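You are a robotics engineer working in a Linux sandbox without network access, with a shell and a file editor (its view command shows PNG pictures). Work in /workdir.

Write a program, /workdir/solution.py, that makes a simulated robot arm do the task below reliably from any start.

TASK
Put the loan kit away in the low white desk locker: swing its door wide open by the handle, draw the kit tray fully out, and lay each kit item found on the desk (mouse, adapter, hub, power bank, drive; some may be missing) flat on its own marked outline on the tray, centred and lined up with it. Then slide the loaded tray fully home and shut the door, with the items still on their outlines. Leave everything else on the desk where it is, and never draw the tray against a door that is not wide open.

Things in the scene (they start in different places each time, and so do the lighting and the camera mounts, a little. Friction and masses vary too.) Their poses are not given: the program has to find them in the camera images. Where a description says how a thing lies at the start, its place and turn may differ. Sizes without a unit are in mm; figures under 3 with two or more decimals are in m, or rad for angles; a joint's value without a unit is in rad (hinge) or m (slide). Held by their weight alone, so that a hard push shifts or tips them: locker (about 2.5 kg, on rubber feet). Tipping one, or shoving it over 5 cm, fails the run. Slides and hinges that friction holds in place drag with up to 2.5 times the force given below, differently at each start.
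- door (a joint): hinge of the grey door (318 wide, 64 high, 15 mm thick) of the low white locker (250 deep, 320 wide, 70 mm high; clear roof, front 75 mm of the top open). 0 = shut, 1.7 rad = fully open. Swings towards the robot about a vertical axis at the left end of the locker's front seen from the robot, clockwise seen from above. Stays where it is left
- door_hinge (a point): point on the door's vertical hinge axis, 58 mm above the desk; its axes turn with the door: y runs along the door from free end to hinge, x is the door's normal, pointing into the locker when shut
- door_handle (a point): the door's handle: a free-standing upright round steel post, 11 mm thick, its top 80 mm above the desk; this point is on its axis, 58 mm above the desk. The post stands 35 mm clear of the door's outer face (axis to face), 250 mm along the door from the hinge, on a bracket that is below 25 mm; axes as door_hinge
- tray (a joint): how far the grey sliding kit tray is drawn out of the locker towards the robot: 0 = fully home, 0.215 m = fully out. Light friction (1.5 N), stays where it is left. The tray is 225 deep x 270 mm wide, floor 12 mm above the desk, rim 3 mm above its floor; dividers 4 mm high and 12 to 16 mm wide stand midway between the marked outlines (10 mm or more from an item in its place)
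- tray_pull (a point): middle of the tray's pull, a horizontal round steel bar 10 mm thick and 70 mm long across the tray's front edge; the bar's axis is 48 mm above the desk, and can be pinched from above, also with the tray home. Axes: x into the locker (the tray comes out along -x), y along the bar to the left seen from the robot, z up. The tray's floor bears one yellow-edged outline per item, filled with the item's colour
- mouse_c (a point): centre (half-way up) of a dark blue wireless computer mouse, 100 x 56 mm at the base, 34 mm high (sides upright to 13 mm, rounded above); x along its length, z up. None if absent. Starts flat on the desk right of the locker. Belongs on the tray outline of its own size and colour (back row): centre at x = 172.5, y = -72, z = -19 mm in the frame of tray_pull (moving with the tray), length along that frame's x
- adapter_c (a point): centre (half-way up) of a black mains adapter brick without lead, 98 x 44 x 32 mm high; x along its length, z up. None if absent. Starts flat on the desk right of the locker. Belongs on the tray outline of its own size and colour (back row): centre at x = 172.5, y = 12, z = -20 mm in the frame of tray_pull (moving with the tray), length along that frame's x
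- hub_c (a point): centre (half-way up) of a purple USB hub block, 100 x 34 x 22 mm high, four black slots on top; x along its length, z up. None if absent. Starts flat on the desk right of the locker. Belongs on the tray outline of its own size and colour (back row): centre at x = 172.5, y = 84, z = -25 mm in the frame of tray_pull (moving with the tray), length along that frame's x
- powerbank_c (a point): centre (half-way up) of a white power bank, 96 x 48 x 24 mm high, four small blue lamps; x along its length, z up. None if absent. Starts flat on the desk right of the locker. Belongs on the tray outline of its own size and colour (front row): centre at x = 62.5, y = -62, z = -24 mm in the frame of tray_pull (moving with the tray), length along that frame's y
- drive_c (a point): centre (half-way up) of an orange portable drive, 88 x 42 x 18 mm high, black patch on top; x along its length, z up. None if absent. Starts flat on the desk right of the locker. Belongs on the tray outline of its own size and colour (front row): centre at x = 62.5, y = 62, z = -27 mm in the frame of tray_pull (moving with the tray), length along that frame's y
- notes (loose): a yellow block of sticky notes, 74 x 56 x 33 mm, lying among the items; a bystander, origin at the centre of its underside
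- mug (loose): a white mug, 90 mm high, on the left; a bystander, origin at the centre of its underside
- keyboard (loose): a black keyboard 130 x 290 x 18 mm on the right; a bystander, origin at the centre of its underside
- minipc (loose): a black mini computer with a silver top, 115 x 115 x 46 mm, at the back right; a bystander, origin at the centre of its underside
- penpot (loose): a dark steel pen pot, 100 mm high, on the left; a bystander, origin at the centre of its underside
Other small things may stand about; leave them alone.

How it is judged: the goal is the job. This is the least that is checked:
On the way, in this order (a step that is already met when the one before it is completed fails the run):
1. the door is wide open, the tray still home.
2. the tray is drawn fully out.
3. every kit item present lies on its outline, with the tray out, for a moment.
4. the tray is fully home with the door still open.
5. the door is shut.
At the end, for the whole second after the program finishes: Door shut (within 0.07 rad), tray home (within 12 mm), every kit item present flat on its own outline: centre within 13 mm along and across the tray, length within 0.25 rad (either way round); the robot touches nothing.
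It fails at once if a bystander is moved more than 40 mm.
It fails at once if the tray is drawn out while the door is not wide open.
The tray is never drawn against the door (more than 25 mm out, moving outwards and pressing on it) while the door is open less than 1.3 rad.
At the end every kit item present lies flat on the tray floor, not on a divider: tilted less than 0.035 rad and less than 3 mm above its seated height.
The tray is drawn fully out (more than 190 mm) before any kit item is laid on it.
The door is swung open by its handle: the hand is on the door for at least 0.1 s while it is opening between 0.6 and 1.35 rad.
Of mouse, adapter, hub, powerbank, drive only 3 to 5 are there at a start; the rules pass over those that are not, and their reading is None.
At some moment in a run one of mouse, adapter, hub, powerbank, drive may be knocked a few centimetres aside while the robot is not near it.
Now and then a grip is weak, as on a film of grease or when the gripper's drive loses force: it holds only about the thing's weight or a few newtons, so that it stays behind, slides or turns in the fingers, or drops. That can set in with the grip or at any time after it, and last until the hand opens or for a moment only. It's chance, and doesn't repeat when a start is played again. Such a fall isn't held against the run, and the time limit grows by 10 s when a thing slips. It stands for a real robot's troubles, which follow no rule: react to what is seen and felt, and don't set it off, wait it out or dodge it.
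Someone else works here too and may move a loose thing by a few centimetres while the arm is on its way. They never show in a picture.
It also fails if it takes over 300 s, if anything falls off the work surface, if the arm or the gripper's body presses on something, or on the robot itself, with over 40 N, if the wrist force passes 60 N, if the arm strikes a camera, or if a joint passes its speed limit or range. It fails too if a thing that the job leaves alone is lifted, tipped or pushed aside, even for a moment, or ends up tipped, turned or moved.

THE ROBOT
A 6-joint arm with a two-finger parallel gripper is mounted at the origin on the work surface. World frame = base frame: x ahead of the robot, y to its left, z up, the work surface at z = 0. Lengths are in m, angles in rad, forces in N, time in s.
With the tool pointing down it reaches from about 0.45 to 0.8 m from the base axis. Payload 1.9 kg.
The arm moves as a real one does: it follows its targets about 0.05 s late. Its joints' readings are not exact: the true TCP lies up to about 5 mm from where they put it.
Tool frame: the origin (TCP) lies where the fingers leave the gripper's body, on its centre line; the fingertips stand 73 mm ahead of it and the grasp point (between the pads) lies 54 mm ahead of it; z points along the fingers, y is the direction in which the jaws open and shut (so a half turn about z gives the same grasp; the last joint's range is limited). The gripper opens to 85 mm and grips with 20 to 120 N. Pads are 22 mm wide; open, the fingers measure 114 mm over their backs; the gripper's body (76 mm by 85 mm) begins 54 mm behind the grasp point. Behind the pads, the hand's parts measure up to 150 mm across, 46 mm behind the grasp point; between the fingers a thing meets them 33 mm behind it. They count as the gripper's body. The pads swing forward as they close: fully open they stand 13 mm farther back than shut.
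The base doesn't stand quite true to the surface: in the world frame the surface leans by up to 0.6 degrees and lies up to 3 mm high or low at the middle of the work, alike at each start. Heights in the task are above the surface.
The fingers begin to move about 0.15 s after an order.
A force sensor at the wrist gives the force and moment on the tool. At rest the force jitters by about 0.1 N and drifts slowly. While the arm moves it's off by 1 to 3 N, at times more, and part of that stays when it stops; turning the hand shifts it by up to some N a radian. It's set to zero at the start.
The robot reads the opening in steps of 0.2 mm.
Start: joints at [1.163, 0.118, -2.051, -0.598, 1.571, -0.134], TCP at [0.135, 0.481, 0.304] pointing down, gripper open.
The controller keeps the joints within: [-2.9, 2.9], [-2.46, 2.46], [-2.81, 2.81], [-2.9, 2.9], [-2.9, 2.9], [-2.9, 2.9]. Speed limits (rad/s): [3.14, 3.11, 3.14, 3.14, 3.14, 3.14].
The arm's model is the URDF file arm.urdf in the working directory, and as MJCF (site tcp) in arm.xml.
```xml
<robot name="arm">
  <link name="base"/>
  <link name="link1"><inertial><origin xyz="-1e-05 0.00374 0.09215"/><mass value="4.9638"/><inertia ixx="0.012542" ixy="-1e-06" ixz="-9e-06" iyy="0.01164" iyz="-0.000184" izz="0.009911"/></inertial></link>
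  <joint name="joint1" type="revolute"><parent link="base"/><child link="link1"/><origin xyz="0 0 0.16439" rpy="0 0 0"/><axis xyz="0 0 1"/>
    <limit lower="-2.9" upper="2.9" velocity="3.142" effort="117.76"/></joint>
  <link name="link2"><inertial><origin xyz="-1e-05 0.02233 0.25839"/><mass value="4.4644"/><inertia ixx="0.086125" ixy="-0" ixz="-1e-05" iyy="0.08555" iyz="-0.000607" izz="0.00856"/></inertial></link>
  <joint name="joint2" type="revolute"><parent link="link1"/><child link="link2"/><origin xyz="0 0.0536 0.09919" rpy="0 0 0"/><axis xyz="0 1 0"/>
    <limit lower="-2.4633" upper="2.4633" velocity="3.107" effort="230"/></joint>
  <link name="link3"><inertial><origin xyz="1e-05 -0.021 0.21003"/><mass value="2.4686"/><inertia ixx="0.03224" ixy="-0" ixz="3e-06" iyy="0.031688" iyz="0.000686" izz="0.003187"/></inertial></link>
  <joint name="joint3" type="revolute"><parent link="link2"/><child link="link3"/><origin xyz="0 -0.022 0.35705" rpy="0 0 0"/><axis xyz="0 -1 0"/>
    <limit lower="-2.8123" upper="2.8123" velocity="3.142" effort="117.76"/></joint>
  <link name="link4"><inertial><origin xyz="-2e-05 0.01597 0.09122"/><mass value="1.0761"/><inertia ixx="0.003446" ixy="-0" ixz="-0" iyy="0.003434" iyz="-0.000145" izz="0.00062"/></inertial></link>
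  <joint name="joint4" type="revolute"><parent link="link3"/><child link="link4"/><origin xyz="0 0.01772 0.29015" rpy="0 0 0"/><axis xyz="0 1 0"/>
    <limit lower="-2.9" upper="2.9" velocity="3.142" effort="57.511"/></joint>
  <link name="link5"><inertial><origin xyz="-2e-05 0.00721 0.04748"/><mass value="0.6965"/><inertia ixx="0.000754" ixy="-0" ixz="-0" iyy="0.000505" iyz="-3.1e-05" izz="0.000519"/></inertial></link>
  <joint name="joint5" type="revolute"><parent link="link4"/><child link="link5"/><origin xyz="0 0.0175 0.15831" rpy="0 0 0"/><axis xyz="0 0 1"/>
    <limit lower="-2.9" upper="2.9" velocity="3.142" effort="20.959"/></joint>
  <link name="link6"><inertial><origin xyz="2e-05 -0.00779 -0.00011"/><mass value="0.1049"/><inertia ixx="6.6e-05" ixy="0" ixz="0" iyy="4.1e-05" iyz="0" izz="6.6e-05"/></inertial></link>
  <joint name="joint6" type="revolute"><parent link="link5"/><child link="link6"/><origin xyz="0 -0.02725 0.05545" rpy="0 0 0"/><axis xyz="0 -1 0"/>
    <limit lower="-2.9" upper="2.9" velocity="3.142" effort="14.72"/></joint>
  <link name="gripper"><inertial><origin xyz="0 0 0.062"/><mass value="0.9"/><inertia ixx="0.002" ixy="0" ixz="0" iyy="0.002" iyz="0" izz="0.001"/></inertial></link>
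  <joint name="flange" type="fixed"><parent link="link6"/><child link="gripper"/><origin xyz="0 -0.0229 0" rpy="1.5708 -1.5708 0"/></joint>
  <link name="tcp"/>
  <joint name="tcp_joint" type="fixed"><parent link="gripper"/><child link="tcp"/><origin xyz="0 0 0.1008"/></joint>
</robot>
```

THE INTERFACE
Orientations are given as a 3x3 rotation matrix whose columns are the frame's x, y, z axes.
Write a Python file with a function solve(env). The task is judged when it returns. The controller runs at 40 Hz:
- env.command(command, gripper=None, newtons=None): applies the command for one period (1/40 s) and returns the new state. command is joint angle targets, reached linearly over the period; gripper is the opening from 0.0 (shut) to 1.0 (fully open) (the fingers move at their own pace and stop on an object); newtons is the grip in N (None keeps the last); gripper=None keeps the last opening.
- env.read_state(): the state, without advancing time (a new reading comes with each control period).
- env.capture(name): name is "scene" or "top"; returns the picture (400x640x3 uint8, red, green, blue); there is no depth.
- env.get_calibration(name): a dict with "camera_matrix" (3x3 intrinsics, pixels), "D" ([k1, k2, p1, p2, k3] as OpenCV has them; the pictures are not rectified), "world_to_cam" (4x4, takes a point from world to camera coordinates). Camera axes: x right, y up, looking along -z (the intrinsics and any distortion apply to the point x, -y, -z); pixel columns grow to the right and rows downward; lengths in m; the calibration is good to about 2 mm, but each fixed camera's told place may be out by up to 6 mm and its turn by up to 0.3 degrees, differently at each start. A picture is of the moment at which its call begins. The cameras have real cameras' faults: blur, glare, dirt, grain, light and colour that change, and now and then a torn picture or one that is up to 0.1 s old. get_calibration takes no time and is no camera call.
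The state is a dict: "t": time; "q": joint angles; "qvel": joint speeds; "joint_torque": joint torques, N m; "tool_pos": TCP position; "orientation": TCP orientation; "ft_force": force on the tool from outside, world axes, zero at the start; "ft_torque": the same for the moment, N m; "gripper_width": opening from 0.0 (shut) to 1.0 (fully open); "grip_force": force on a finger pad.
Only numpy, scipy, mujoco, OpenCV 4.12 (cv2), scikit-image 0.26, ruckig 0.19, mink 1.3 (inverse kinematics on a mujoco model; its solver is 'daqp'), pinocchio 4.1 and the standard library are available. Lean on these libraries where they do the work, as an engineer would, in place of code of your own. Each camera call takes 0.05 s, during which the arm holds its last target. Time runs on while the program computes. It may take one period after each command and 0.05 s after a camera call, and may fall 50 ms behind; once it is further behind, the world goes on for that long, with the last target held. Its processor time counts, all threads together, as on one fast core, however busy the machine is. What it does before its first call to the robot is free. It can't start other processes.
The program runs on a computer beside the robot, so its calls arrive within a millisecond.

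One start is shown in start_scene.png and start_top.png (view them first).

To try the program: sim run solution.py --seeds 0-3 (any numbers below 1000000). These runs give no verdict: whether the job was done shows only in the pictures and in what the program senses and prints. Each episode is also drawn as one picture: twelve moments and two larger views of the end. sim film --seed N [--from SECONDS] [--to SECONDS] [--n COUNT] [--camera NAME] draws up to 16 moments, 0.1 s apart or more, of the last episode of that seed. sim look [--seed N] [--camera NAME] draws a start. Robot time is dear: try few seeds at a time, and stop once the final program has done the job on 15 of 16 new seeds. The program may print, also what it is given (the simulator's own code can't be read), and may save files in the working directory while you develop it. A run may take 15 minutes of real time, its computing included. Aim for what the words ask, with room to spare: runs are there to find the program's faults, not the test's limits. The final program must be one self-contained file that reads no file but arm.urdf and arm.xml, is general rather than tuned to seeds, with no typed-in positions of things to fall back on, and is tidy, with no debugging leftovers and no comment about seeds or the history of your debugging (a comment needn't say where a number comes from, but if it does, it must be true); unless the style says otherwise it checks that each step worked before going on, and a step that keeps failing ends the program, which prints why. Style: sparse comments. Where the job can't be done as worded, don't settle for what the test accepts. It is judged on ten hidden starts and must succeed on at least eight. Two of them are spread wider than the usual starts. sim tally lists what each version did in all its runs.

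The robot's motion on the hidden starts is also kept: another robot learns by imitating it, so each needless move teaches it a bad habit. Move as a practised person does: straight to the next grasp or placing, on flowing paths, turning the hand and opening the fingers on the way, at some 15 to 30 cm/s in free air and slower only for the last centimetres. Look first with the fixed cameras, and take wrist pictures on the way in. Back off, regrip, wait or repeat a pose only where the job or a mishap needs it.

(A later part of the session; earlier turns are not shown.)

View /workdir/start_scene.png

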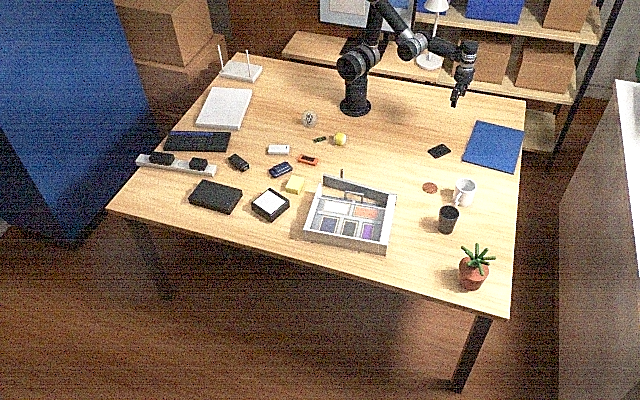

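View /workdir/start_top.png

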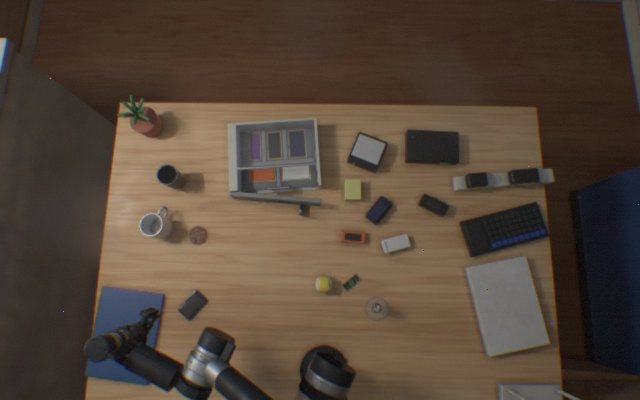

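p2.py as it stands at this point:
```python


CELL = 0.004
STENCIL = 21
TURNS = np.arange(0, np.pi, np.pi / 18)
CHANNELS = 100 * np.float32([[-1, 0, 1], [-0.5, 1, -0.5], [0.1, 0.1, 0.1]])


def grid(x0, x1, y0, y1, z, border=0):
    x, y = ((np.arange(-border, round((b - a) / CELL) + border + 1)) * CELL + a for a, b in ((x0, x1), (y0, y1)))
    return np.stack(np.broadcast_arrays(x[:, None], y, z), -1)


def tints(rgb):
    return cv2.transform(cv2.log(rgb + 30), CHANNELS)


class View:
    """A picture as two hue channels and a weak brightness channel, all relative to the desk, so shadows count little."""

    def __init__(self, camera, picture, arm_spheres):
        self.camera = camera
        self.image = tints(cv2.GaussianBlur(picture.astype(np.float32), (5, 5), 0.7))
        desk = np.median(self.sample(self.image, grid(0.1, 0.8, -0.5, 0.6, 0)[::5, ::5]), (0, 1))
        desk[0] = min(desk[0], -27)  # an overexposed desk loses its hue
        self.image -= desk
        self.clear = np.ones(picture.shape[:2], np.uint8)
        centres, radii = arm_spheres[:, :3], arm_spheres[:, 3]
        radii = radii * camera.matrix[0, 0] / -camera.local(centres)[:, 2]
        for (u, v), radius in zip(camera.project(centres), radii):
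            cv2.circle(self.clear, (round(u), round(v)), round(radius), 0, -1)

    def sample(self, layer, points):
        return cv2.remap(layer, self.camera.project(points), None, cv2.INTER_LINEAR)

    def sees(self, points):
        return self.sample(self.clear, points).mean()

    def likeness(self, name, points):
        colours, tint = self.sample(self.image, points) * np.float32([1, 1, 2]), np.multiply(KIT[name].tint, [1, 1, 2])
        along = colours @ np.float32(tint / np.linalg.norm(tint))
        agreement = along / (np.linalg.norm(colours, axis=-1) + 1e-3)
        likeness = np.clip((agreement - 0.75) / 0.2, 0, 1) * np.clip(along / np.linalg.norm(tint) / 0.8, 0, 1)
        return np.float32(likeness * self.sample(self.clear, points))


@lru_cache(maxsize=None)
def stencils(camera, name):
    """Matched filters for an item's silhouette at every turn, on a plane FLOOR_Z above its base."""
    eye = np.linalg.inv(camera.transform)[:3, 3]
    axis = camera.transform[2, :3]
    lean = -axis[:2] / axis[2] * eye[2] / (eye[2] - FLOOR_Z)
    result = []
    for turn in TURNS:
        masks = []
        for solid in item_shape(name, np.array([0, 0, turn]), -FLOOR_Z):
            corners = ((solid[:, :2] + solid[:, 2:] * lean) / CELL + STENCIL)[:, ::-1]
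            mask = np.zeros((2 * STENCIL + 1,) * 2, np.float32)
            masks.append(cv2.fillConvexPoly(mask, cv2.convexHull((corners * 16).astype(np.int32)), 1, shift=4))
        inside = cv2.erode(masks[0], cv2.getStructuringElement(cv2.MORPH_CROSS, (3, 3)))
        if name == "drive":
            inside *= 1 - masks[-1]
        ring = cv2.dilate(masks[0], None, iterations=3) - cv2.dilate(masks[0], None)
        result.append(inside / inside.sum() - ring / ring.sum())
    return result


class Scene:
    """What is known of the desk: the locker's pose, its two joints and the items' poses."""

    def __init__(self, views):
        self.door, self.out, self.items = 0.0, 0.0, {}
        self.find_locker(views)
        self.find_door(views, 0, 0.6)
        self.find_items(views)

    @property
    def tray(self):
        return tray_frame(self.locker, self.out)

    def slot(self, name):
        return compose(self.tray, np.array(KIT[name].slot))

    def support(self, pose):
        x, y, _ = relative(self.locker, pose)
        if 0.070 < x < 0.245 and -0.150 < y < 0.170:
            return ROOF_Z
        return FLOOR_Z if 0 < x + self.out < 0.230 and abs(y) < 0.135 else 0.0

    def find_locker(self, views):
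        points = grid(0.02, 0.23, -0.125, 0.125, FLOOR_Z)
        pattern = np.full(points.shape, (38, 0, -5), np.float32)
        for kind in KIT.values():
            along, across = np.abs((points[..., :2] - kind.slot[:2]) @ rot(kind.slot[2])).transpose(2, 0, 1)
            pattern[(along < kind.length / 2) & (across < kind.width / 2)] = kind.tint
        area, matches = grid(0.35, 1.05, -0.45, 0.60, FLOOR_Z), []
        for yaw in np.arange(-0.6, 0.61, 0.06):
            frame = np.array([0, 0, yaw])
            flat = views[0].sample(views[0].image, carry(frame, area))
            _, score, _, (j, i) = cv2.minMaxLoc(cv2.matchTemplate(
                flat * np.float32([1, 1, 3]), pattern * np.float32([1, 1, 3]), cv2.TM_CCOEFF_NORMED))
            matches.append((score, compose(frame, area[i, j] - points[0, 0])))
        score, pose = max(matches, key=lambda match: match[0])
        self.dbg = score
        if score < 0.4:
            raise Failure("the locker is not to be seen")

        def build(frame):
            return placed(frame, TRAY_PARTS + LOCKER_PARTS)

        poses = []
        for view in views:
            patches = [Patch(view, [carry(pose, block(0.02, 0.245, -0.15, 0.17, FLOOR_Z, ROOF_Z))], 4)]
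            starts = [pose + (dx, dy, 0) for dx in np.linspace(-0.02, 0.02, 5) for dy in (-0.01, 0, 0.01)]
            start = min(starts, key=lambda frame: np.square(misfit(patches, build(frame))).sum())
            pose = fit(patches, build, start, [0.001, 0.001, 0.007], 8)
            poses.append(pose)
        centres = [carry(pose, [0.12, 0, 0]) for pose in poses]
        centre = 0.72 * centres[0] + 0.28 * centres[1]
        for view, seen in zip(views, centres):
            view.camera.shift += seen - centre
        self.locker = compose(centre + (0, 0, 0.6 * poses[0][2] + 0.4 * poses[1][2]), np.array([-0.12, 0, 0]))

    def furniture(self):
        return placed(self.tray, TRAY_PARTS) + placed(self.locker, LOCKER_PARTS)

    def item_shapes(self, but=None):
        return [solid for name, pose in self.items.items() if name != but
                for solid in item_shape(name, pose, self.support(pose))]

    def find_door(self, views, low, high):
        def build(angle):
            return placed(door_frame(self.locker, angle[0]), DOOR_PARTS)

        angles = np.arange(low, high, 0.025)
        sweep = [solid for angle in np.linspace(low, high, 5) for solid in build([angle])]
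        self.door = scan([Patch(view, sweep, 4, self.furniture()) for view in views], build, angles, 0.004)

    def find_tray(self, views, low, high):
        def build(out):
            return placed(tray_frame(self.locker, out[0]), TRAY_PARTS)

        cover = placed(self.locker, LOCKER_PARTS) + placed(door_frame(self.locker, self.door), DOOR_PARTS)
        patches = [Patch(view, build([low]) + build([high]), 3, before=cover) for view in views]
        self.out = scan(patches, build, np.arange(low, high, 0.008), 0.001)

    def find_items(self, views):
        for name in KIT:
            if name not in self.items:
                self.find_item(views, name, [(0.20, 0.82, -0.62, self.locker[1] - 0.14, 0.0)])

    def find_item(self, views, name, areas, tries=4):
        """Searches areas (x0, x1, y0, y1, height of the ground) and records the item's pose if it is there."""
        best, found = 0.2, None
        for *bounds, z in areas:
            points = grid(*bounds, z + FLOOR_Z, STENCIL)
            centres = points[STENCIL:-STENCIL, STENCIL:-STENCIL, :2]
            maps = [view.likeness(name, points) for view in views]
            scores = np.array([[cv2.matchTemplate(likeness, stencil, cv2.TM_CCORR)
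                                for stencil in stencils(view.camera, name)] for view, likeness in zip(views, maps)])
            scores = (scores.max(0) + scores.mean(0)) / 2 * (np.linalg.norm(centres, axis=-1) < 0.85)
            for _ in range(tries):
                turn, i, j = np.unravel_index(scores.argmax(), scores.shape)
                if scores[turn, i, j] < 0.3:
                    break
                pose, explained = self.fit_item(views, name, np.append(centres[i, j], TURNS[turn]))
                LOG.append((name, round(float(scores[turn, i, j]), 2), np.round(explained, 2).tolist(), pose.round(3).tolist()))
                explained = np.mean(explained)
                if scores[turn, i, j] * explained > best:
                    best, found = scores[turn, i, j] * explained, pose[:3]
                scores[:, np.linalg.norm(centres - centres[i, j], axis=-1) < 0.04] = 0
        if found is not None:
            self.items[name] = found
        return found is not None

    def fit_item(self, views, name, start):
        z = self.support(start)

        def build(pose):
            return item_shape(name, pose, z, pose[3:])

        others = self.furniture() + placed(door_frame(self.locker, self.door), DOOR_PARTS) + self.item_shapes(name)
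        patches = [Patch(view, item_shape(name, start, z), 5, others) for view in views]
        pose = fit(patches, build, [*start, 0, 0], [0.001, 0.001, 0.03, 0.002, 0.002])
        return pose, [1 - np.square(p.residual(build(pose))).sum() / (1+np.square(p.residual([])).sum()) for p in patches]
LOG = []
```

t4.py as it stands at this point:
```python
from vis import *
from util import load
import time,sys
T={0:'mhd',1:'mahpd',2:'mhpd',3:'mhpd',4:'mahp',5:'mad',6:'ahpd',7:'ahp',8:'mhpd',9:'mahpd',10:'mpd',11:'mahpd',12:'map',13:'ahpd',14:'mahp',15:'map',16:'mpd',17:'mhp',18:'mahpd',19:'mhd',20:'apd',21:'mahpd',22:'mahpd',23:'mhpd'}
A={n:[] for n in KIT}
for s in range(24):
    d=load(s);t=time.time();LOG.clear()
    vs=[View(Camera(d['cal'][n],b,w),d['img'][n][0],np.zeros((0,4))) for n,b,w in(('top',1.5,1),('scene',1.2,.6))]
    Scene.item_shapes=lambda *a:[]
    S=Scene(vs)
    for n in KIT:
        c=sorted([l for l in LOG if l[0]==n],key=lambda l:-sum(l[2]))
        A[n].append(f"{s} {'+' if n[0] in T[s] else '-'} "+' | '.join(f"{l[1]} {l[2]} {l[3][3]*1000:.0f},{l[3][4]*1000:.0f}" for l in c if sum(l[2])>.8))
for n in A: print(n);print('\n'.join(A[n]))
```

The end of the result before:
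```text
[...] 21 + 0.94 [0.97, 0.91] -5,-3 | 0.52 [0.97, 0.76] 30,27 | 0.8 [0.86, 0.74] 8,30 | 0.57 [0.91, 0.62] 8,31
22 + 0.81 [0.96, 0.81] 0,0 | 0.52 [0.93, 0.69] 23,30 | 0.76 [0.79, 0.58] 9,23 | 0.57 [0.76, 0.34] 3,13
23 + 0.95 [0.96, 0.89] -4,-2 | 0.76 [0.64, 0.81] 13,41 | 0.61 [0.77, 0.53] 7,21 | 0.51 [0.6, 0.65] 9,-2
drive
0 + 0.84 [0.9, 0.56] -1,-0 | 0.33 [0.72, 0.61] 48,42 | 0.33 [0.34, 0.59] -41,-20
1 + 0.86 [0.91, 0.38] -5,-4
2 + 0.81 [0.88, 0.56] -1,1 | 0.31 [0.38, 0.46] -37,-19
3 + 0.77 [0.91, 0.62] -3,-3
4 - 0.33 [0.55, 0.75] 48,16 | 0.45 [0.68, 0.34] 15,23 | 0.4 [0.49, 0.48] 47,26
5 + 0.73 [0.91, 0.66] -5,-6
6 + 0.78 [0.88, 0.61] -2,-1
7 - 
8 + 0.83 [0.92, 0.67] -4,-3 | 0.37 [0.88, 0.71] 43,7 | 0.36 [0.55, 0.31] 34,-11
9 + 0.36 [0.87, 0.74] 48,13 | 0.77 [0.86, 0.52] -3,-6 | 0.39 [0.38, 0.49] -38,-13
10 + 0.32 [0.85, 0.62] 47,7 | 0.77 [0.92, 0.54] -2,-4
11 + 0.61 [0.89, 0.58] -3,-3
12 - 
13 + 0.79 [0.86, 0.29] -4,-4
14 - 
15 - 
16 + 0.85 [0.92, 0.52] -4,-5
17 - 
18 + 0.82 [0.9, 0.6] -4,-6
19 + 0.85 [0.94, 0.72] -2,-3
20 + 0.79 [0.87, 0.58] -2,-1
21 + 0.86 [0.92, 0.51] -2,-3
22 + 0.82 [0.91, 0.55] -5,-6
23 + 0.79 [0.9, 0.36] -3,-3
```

```bash
cd /workdir; python3 - <<'E'
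s=open('p1.py').read()
a=s.index("def fit(");b=s.index("def scan(")
s=s[:a]+'''def fit(patches, build, start, steps, stiffness=0.01, rounds=6):
    """Gauss-Newton fit of a shape's parameters. Each step moves it about 1 mm; stiffness ties it to the start."""
    def error(offset):
        return np.append(misfit(patches, build(start + offset * steps)), offset * stiffness)

    offset = np.zeros(len(steps))
    for _ in range(rounds):
        now = error(offset)
        slope = np.array([2 * (error(offset + unit / 2) - now) for unit in np.eye(len(steps))])
        change = -np.linalg.solve(slope @ slope.T, slope @ now)
        offset += np.clip(1.3 * change, -4, 4)
        if np.abs(change).max() < 0.15:
            break
    return start + offset * steps


'''+s[b:]
open('p1.py','w').write(s)
s=open('p2.py').read()
s=s.replace("[0.001, 0.001, 0.007], 8)","[0.001, 0.001, 0.007], rounds=8)").replace("        self.dbg = score\n","")
a=s.index("    def find_item(")
s=s[:a]+'''    def find_item(self, views, name, areas, tries=4):
        """Searches areas (x0, x1, y0, y1, height of the ground) and records the item's pose if it is there."""
        best, found = 0.53 if name == "mouse" and name not in self.items else 0.42, None
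        for *bounds, z in areas:
            points = grid(*bounds, z + FLOOR_Z, STENCIL)
            centres = points[STENCIL:-STENCIL, STENCIL:-STENCIL, :2]
            maps = [view.likeness(name, points) for view in views]
            scores = np.array([[cv2.matchTemplate(likeness, stencil, cv2.TM_CCORR)
                                for stencil in stencils(view.camera, name)] for view, likeness in zip(views, maps)])
            scores = (scores.max(0) + scores.mean(0)) / 2 * (np.linalg.norm(centres, axis=-1) < 0.85)
            for other in self.items.keys() - {name}:
                scores[:, np.linalg.norm(centres - self.items[other][:2], axis=-1) < 0.03] = 0
            for _ in range(tries):
                turn, i, j = np.unravel_index(scores.argmax(), scores.shape)
                if scores[turn, i, j] < best:
                    break
                pose, quality = self.fit_item(views, name, np.append(centres[i, j], TURNS[turn]), scores[turn, i, j])
                if quality > best:
                    best, found = quality, pose
                scores[:, np.linalg.norm(centres - centres[i, j], axis=-1) < 0.04] = 0
        if found is not None:
            self.items[name] = found
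        return found is not None

    def fit_item(self, views, name, start, score):
        """The refined pose, and the score marked down for a wrong size or for explaining little of the picture."""
        z = self.support(start)

        def build(params):
            return item_shape(name, params, z, params[3:] - 0.005)  # blur makes things look smaller

        others = self.furniture() + placed(door_frame(self.locker, self.door), DOOR_PARTS) + self.item_shapes(name)
        patches = [Patch(view, item_shape(name, start, z), 5, others) for view in views]
        params = fit(patches, build, [*start, 0, 0], [0.001, 0.001, 0.03, 0.002, 0.002], [0.1, 0.1, 0.1, 4, 4])
        explained = max(1 - (1 + np.square(patch.residual(build(params))).sum())
                        / (1 + np.square(patch.residual([])).sum()) for patch in patches)
        return params[:3], (score - np.abs(params[3:]) @ [6, 12]) * np.sqrt(max(explained, 0))
'''
open('p2.py','w').write(s)
E
cat > p3.py <<'E'


# Hand poses are (x, y, z, yaw): z is the height of the shut fingertips, and the jaws move across the yaw direction.
TIP, PINCH, STROKE = 0.073, 0.012, 0.085
UPRIGHT_REACH = 0.375
DESK_PLANE = np.array([0.0, 0.0, 0.0])


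def profile(distance, speed, creep=0.0, creep_speed=0.04, acceleration=1.2):
    """Distance covered at each period of a jerk-limited move whose last `creep` metres are slow."""
    creep = min(creep, distance)
    legs = [(distance - creep, speed, creep_speed if creep else 0), (distance, creep_speed, 0)]
    path, order = [0.0], ruckig.InputParameter(1)
    order.max_acceleration, order.max_jerk = [acceleration], [10 * acceleration]
    planner, output = ruckig.Ruckig(1, DT), ruckig.OutputParameter(1)
    for end, top, final in legs:
        if end - path[-1] < (0.004 if final else 1e-5):
            continue
        order.target_position, order.target_velocity, order.max_velocity = [end], [final], [top]
        result = ruckig.Result.Working
        while result == ruckig.Result.Working:
            result = planner.update(order, output)
            output.pass_to_input(order)
            path.append(output.new_position[0])
    return np.array(path)


class Arm:
    def __init__(self, env):
        self.env = env
        self.model = mujoco.MjModel.from_xml_path("arm.xml")
        self.plan, self.actual = mink.Configuration(self.model), mink.Configuration(self.model)
        self.task = mink.FrameTask("tcp", "site", position_cost=1.0, orientation_cost=0.2)
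        self.limits = [mink.ConfigurationLimit(self.model, min_distance_from_limits=0.03)]
        self.state = env.read_state()
        self.plan.update(self.state["q"])
        x, y, z = self.state["tool_pos"]
        axis = self.state["orientation"][:, 0]
        self.pose = np.array([x, y, z - TIP - DESK_PLANE @ (x, y, 1), np.arctan2(axis[1], axis[0])])
        self.opening, self.newtons = STROKE, 40

    @property
    def force(self):
        return self.state["ft_force"]

    @property
    def width(self):
        return self.state["gripper_width"] * STROKE

    def step(self, pose=None):
        if pose is not None:
            self.pose = np.array(pose)
        x, y, z, yaw = self.pose
        radius, bearing = np.hypot(x, y), self.bearing(self.pose)
        # Too near the base to stand upright, the hand leans its fingers inwards.
        lean = np.logaddexp(0, (UPRIGHT_REACH - radius) / 0.008) * 0.008 / 0.21
        turn = (mink.SO3.exp(lean * np.array([-np.sin(bearing), np.cos(bearing), 0]))
                @ mink.SO3.from_rpy_radians(np.pi, 0, yaw))
        tcp = np.array([x, y, z + PINCH + DESK_PLANE @ (x, y, 1)]) - (TIP - PINCH) * turn.as_matrix()[:, 2]
        self.task.set_target(mink.SE3.from_rotation_and_translation(turn, tcp))
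        before = self.plan.q
        for _ in range(3):
            self.plan.integrate_inplace(mink.solve_ik(self.plan, [self.task], DT, "daqp", 1e-6, limits=self.limits), DT)
        self.plan.update(before + np.clip(self.plan.q - before, -2.5 * DT, 2.5 * DT))
        self.state = self.env.command(self.plan.q, self.opening / STROKE, self.newtons)

    @staticmethod
    def bearing(pose):
        return np.arctan2(pose[1], pose[0]) - np.arcsin(0.067 / np.hypot(pose[0], pose[1]))

    def spheres(self):
        """Rows of centre and radius that together enclose the arm."""
        self.actual.update(self.state["q"])
        joints = self.actual.data.xpos
        tcp, (_, jaw, ahead) = self.state["tool_pos"], self.state["orientation"].T
        links = [(joints[i], joints[i + 1], r) for i, r in enumerate((0.085, 0.085, 0.085, 0.065, 0.05, 0.045))]
        links.append((joints[6], tcp - 0.02 * ahead, 0.045))
        for side in (-jaw, jaw):
            knuckle = tcp + side * (0.025 + self.width / 3)
            links.append((knuckle, tcp + side * (0.01 + self.width / 2) + 0.06 * ahead, 0.017))
        return np.vstack([np.linspace([*a, r], [*b, r], 12) for a, b, r in links])

    def route(self, goal, leave, arrive, creep=0.015, creep_speed=0.05):
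        """An arch to the goal that is vertical below the heights `leave` and `arrive`."""
        start, leave, arrive = self.pose, max(leave, 0), max(arrive, goal[2])
        top = max(start[2], max(leave, arrive) + 0.025)
        change = (goal - start) * (1, 1, 0, 1)
        swing = change[3] - self.bearing(goal) + self.bearing(start)
        length = max(np.hypot(*change[:2]), 0.16 * abs(swing), 1e-4)
        up, across = profile(top - start[2], 0.25), profile(length, 0.29)
        down = profile(top - goal[2], 0.2, creep, creep_speed)
        across_at = max(0, np.searchsorted(up, leave - start[2]) - np.searchsorted(across, 0.002))
        down_at = max(0, across_at + np.searchsorted(across, length - 0.001) - np.searchsorted(down, top - arrive))
        ticks = np.arange(1, max(len(up), across_at + len(across), down_at + len(down)))
        path = start + np.outer(across.take(ticks - across_at, mode="clip") / length, change)
        path[:, 2] += up.take(ticks, mode="clip") - down.take(ticks - down_at, mode="clip")
        return path
E
cat p1.py p2.py > vis.py
python3 - <<'E'
s=open('t4.py').read()
s=s[:s.index("A={n")]+'''for s in range(24):
  d=load(s)
  for k in range(3):
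    t=time.time()
    vs=[View(Camera(d['cal'][n],b,w),d['img'][n][k],np.zeros((0,4))) for n,b,w in(('top',1.5,1),('scene',1.2,.6))]
    S=Scene(vs)
    print(s,'OK' if ''.join(n[0] for n in S.items)==T[s] else 'BAD '+T[s],(S.locker*1000).round(),round(S.door,3),round(time.time()-t,2),*[n[0]+str((p*1000).round().astype(int)) for n,p in S.items.items()])
'''
open('t4.py','w').write(s)
E
OPENBLAS_NUM_THREADS=1 python3 t4.py
cat > x1.py <<'E'

import pickle,zlib
def solve(env):
    arm=Arm(env);L=[]
    key='%08x'%zlib.crc32(env.get_calibration('top')['world_to_cam'].tobytes())
    tag=['']
    def step(p=None):
        arm.step(p);L.append((tag[0],arm.pose.copy(),arm.opening,arm.state))
    cams={n:Camera(env.get_calibration(n),b,w) for n,b,w in(('top',1.5,1),('scene',1.2,.6))}
    I={}
    def look(k):
        I[k]={n:env.capture(n) for n in cams};I[k]['sp']=arm.spheres()
        return [View(cams[n],I[k][n],arm.spheres()) for n in cams]
    S=Scene(look('start'));print(S.locker,S.door,env.read_state()['t'])
    try:
        R=np.linalg.norm(HANDLE);skew=np.arctan2(HANDLE[0],-HANDLE[1])
        def hp(a,dr=0):
            f=compose(door_frame(S.locker,a),np.append(HANDLE*(1+dr/R),skew));return np.array([f[0],f[1],.045,f[2]])
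        arm.opening=.045;arm.newtons=30;tag[0]='go'
        for p in arm.route(hp(S.door),.1,.095): step(p)
        dr=0;f0=arm.force.copy();arm.opening=0;tag[0]='close'
        def comply(a):
            nonlocal dr
            u=rot(arm.pose[3])@(0,-1);f=(arm.force-f0)[:2]@u
            dr+=np.clip(f*.001,-.03,.03)*DT;step(hp(a,dr))
        for _ in range(30): comply(S.door)
        tag[0]='swing'
        for s in profile((1.76-S.door)*R,.2,.035,.03,.6):
            a=S.door+s/R;comply(a)
            if a>1.6 and (arm.force-f0)[:2]@rot(arm.pose[3])[:,0]>9:break
        print('stop',a,dr);S.door=1.7
        arm.opening=.04;tag[0]='open'
        for _ in range(16):step()
        look('door')
        y=S.locker[2]-np.pi/2
        def tp(o,dy=0): return np.array([*compose(S.locker,np.array([-o,dy,0]))[:2],.036,y])
        tag[0]='go2'
        for p in arm.route(tp(0),.095,.085): step(p)
        f0=arm.force.copy();arm.opening=0;tag[0]='close2';o=0;dy=0
        for _ in range(25):
            f=rot(-S.locker[2])@(arm.force-f0)[:2];o-=np.clip(f[0]*.001,-.03,.03)*DT;step(tp(o))
        tag[0]='pull'
        for s in profile(.228,.18,.03,.03,.6):
            f=rot(-S.locker[2])@(arm.force-f0)[:2];dy+=f[1]*.0005*DT;step(tp(o+s,dy))
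            if f[0]>11:break
        print('tray',o,s,dy)
        arm.opening=.035;tag[0]='open2'
        for _ in range(16):step()
        look('tray')
        for k,(x,yy) in enumerate(((.34,-.17),(.8,-.05) if 0 else (.26,-.36),(.3,.25) if 0 else (.2,.58))):
            tag[0]='go3'
            for i,p in enumerate(arm.route(np.array([x,yy,.012,arm.bearing((x,yy))-1.5]),.1,.1)):
                if i==15: arm.opening=0
                step(p)
            for _ in range(8):step()
            look('p%d'%k)
            f0=arm.force.copy();tag[0]='probe%d'%k
            while arm.force[2]-f0[2]<5 and arm.pose[2]>-.012: step(arm.pose-(0,0,.0003,0))
            print('probe',x,yy,arm.state['tool_pos'][2]-TIP)
    finally:
        pickle.dump((L,I,S.__dict__,{n:c.shift for n,c in cams.items()}),open(f'data/x_{key}.pkl','wb'))
E
cat p1.py p2.py p3.py x1.py > exp.py; sim run exp.py --seeds 3-3
```

```text
0 OK [558. 153.  59.] 0.152 0.55 m[ 685 -189  886] h[ 573 -287   75] d[ 463  -41 2938]
0 OK [558. 153.  58.] 0.151 0.54 m[ 685 -189  882] h[ 573 -287   75] d[ 463  -41 2936]
0 OK [558. 153.  59.] 0.152 0.53 m[ 685 -189  882] h[ 573 -287   76] d[ 463  -41 2935]
1 OK [595. 222. 180.] 0.041 0.47 m[ 443 -352  -26] a[ 647 -297 1071] h[ 558 -243 2976] p[ 314 -370   53] d[ 447 -211 1753]
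1 OK [595. 223. 180.] 0.041 0.47 m[ 443 -352  -25] a[ 647 -297 1071] h[ 558 -243 2975] p[ 314 -370   52] d[ 447 -211 1754]
1 OK [595. 223. 180.] 0.041 0.47 m[ 443 -352  -27] a[ 647 -297 1069] h[ 558 -243 2976] p[ 314 -370   52] d[ 447 -211 1752]
2 OK [556. 176.  70.] 0.116 0.53 m[ 510 -268 1878] h[ 353 -359 1442] p[ 473 -392 1283] d[ 493  -72 2611]
2 OK [556. 176.  69.] 0.114 0.54 m[ 510 -268 1873] h[ 353 -358 1438] p[ 473 -392 1274] d[ 493  -72 2627]
2 OK [556. 176.  69.] 0.115 0.54 m[ 510 -268 1874] h[ 353 -358 1442] p[ 473 -392 1276] d[ 493  -72 2612]
3 OK [522. 118. 129.] 0.003 0.53 m[ 529 -272 1517] h[ 434 -175  966] p[ 650 -169 2501] d[ 472 -412 1683]
3 OK [522. 118. 129.] 0.003 0.52 m[ 529 -272 1518] h[ 433 -175  966] p[ 650 -169 2500] d[ 472 -413 1678]
3 OK [522. 118. 129.] 0.004 0.51 m[ 529 -272 1516] h[ 434 -175  968] p[ 650 -169 2502] d[ 472 -413 1685]
4 OK [615.  34.  64.] 0.12 0.48 m[ 479 -318  303] a[ 632 -267  715] h[ 371 -441 2787] p[ 436 -140 1019]
4 OK [615.  34.  64.] 0.12 0.44 m[ 479 -317  302] a[ 632 -267  716] h[ 371 -441 2787] p[ 436 -140 1021]
4 OK [615.  34.  64.] 0.12 0.49 m[ 480 -318  302] a[ 632 -267  716] h[ 371 -441 2787] p[ 437 -141 1022]
5 OK [613.  94.  92.] 0.007 0.52 m[ 587 -250  364] a[ 419 -218 2982] d[ 559 -369   45]
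5 OK [613.  94.  93.] 0.007 0.53 m[ 587 -250  362] a[ 419 -218 2982] d[ 559 -369   47]
5 OK [613.  94.  93.] 0.007 0.54 m[ 587 -250  363] a[ 419 -218 2981] d[ 559 -369   48]
6 OK [624.  99. 109.] 0.19 0.47 a[ 648 -149  121] h[ 558 -332 1628] p[ 450 -331 2574] d[ 454 -200 1714]
6 OK [624.  98. 110.] 0.192 0.47 a[ 647 -149   98] h[ 558 -332 1627] p[ 451 -332 2569] d[ 454 -200 1717]
6 OK [624.  98. 110.] 0.193 0.46 a[ 648 -149  125] h[ 558 -332 1620] p[ 450 -331 2572] d[ 454 -200 1737]
7 OK [557. 236.  89.] 0.029 0.46 a[ 444 -340 1081] h[ 493 -112 2076] p[ 425 -183 1338]
7 OK [557. 236.  89.] 0.029 0.46 a[ 444 -340 1080] h[ 493 -112 2077] p[ 425 -183 1338]
7 OK [557. 236.  89.] 0.029 0.46 a[ 444 -340 1080] h[ 493 -112 2077] p[ 425 -183 1337]
8 OK [588. 107. 150.] 0.174 0.49 m[ 517 -271  709] h[ 510 -144 1026] p[ 681 -122  473] d[ 633 -301 1739]
8 OK [588. 107. 151.] 0.176 0.51 m[ 517 -271  713] h[ 510 -144 1026] p[ 681 -121  473] d[ 633 -301 1742]
8 OK [588. 107. 150.] 0.176 0.5 m[ 517 -271  712] h[ 510 -144 1024] p[ 681 -121  474] d[ 633 -301 1736]
9 OK [536. 154. 109.] 0.186 0.46 m[ 465 -115 1095] a[ 559 -216  -35] h[ 669 -147 2473] p[ 534 -346 1296] d[ 416 -255  169]
9 OK [536. 154. 108.] 0.185 0.46 m[ 464 -115 1082] a[ 559 -216  -18] h[ 670 -147 2473] p[ 533 -346 1293] d[ 417 -255  163]
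9 OK [536. 154. 108.] 0.185 0.46 m[ 464 -115 1086] a[ 559 -217  -28] h[ 670 -147 2467] p[ 534 -346 1293] d[ 417 -255  191]
10 OK [657.  96.  73.] 0.098 0.53 m[ 429 -338 1460] p[ 398 -191 2909] d[ 602 -201  153]
10 OK [657.  96.  72.] 0.098 0.54 m[ 428 -338 1456] p[ 398 -191 2909] d[ 601 -201  151]
10 OK [657.  96.  73.] 0.098 0.54 m[ 429 -338 1459] p[ 398 -191 2908] d[ 602 -201  156]
11 OK [615. 154. 151.] 0.026 0.49 m[524 -98 717] a[ 623 -327  933] h[ 337 -271 1093] p[ 559 -213    3] d[ 451 -329 2374]
11 OK [616. 155. 147.] 0.028 0.47 m[524 -98 715] a[ 624 -327  932] h[ 337 -271 1095] p[ 559 -213    2] d[ 451 -329 2369]
11 BAD mahpd [615. 154. 151.] 0.025 0.5 m[524 -98 716] a[ 623 -327  931] h[ 337 -271 1094] p[ 559 -213    4]
12 OK [543. 219.  82.] 0.047 0.49 m[ 508  -45 2373] a[ 667 -240 1564] p[ 472 -274 1759]
12 OK [544. 219.  82.] 0.048 0.48 m[ 508  -45 2368] a[ 667 -241 1561] p[ 472 -274 1760]
12 OK [544. 219.  82.] 0.047 0.49 m[ 508  -45 2369] a[ 667 -241 1565] p[ 472 -274 1761]
13 OK [609.  32.  90.] 0.0 0.48 a[ 637 -223 1874] h[ 402 -268  112] p[ 537 -359 2228] d[ 507 -236  544]
13 OK [609.  32.  90.] 0.001 0.49 a[ 637 -223 1866] h[ 402 -268  110] p[ 537 -358 2229] d[ 507 -236  544]
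13 OK [609.  32.  89.] -0.002 0.48 a[ 636 -224 1883] h[ 402 -268  111] p[ 537 -359 2230] d[ 507 -236  527]
14 OK [578. 126. 168.] 0.129 0.48 m[ 468 -334  296] a[ 632 -285   24] h[ 506 -176 1855] p[ 333 -290 2260]
14 OK [578. 126. 165.] 0.128 0.46 m[ 468 -334  299] a[ 631 -284   25] h[ 506 -176 1860] p[ 333 -290 2259]
14 OK [578. 126. 168.] 0.129 0.44 m[ 468 -334  305] a[ 632 -284   25] h[ 506 -176 1855] p[ 333 -290 2259]
15 OK [603. 142.  63.] 0.116 0.45 m[ 428  -28 3034] a[ 593 -360 1230] p[ 361 -239  263]
15 OK [603. 142.  63.] 0.115 0.46 m[ 428  -28 3034] a[ 593 -361 1238] p[ 361 -239  263]
15 OK [603. 142.  63.] 0.115 0.47 m[ 428  -28 3033] a[ 593 -360 1236] p[ 361 -239  264]
16 OK [611. 173.  98.] 0.125 0.52 m[ 550 -360 2330] p[ 562 -161 2666] d[ 415 -256 1669]
16 OK [611. 173.  99.] 0.127 0.51 m[ 550 -360 2315] p[ 562 -161 2665] d[ 415 -256 1683]
16 OK [611. 173.  98.] 0.125 0.51 m[ 550 -360 2330] p[ 562 -161 2655] d[ 415 -256 1679]
17 OK [597. 186. 106.] 0.022 0.53 m[ 488 -328 2442] h[ 630 -121 1367] p[ 468 -156  462]
17 OK [598. 186. 107.] 0.023 0.54 m[ 488 -328 2440] h[ 630 -121 1366] p[ 467 -156  462]
17 OK [598. 186. 107.] 0.023 0.54 m[ 488 -328 2441] h[ 630 -121 1367] p[ 468 -156  462]
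18 OK [591. 119. 149.] 0.144 0.46 m[ 342 -263 1179] a[ 572 -264  587] h[ 460 -224  995] p[ 436  -96 2537] d[ 470 -374  510]
18 OK [591. 119. 148.] 0.144 0.45 m[ 342 -263 1182] a[ 572 -264  588] h[ 460 -224  995] p[ 436  -96 2538] d[ 470 -374  511]
18 OK [592. 119. 149.] 0.144 0.44 m[ 342 -263 1181] a[ 572 -264  587] h[ 460 -224  996] p[ 436  -96 2538] d[ 470 -374  509]
19 OK [596. 105. 131.] 0.086 0.54 m[ 457 -329 2665] h[ 602 -141  750] d[ 430 -200  989]
19 OK [596. 105. 131.] 0.086 0.54 m[ 458 -329 2665] h[ 602 -141  747] d[ 430 -200  989]
19 OK [596. 105. 131.] 0.086 0.54 m[ 457 -329 2665] h[ 603 -141  751] d[ 430 -200  990]
20 OK [624.  63. 122.] 0.071 0.45 a[ 474  -72 2089] p[ 365 -231 1689] d[ 553 -295  172]
20 OK [624.  64. 121.] 0.071 0.43 a[ 474  -72 2095] p[ 365 -231 1690] d[ 553 -295  172]
20 OK [624.  63. 123.] 0.071 0.42 a[ 474  -72 2086] p[ 365 -231 1689] d[ 553 -295  170]
21 OK [609. 180.  70.] 0.12 0.43 m[ 494 -269 2210] a[ 537 -107 2216] h[ 660 -254  910] p[ 392 -168  161] d[ 613  -42 2527]
21 OK [609. 180.  70.] 0.12 0.44 m[ 494 -269 2208] a[ 537 -107 2218] h[ 660 -254  910] p[ 392 -168  161] d[ 613  -42 2524]
21 OK [609. 180.  70.] 0.12 0.44 m[ 494 -269 2210] a[ 537 -107 2217] h[ 660 -254  911] p[ 392 -168  162] d[ 613  -42 2522]
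22 OK [609. 106. 135.] 0.064 0.52 m[ 604 -368 1546] a[ 439 -258  293] h[ 319 -377 1754] p[ 527 -105 1903] d[ 560 -251  253]
22 OK [609. 106. 134.] 0.06 0.5 m[ 604 -368 1546] a[ 438 -258  301] h[ 319 -377 1756] p[ 527 -105 1902] d[ 560 -251  255]
22 OK [609. 106. 135.] 0.064 0.54 m[ 604 -368 1546] a[ 439 -258  295] h[ 319 -377 1755] p[ 527 -105 1902] d[ 559 -251  254]
23 OK [571. 230.  68.] 0.124 0.51 m[ 373 -288 2016] h[ 604 -257  493] p[ 479 -146  345] d[ 518 -356 2326]
23 OK [571. 230.  68.] 0.124 0.51 m[ 373 -288 2017] h[ 604 -257  493] p[ 479 -146  345] d[ 517 -356 2325]
23 OK [571. 230.  68.] 0.124 0.5 m[ 373 -288 2016] h[ 604 -257  493] p[ 479 -146  346] d[ 518 -356 2325]
seed 3: stopped at 27.12 s: the force at the wrist passed 60 N (27.12 s, 0.47 s of it while the program computed)
  peaks (forces smoothed over 0.04 s; joint_speed as a share of its limit): {'wrist_N': 61.04, 'joint_speed': 0.69}; upsets: ['mouse was moved 25 mm at 3.0 s']
  printed:
    [0.52235963 0.118314   0.12920385] 0.0035869491389417417 0.5667
    stop 1.76 -0.002671768776071273
    tray -5.3794970178739714e-05 0.228 0.002529555446139973
    probe 0.34 -0.17 -0.0026698230482195967
    probe 0.26 -0.36 -0.004240063686971954
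seed 3 drawn, picture: /workdir/pics/film_27_3.png
1 run
```

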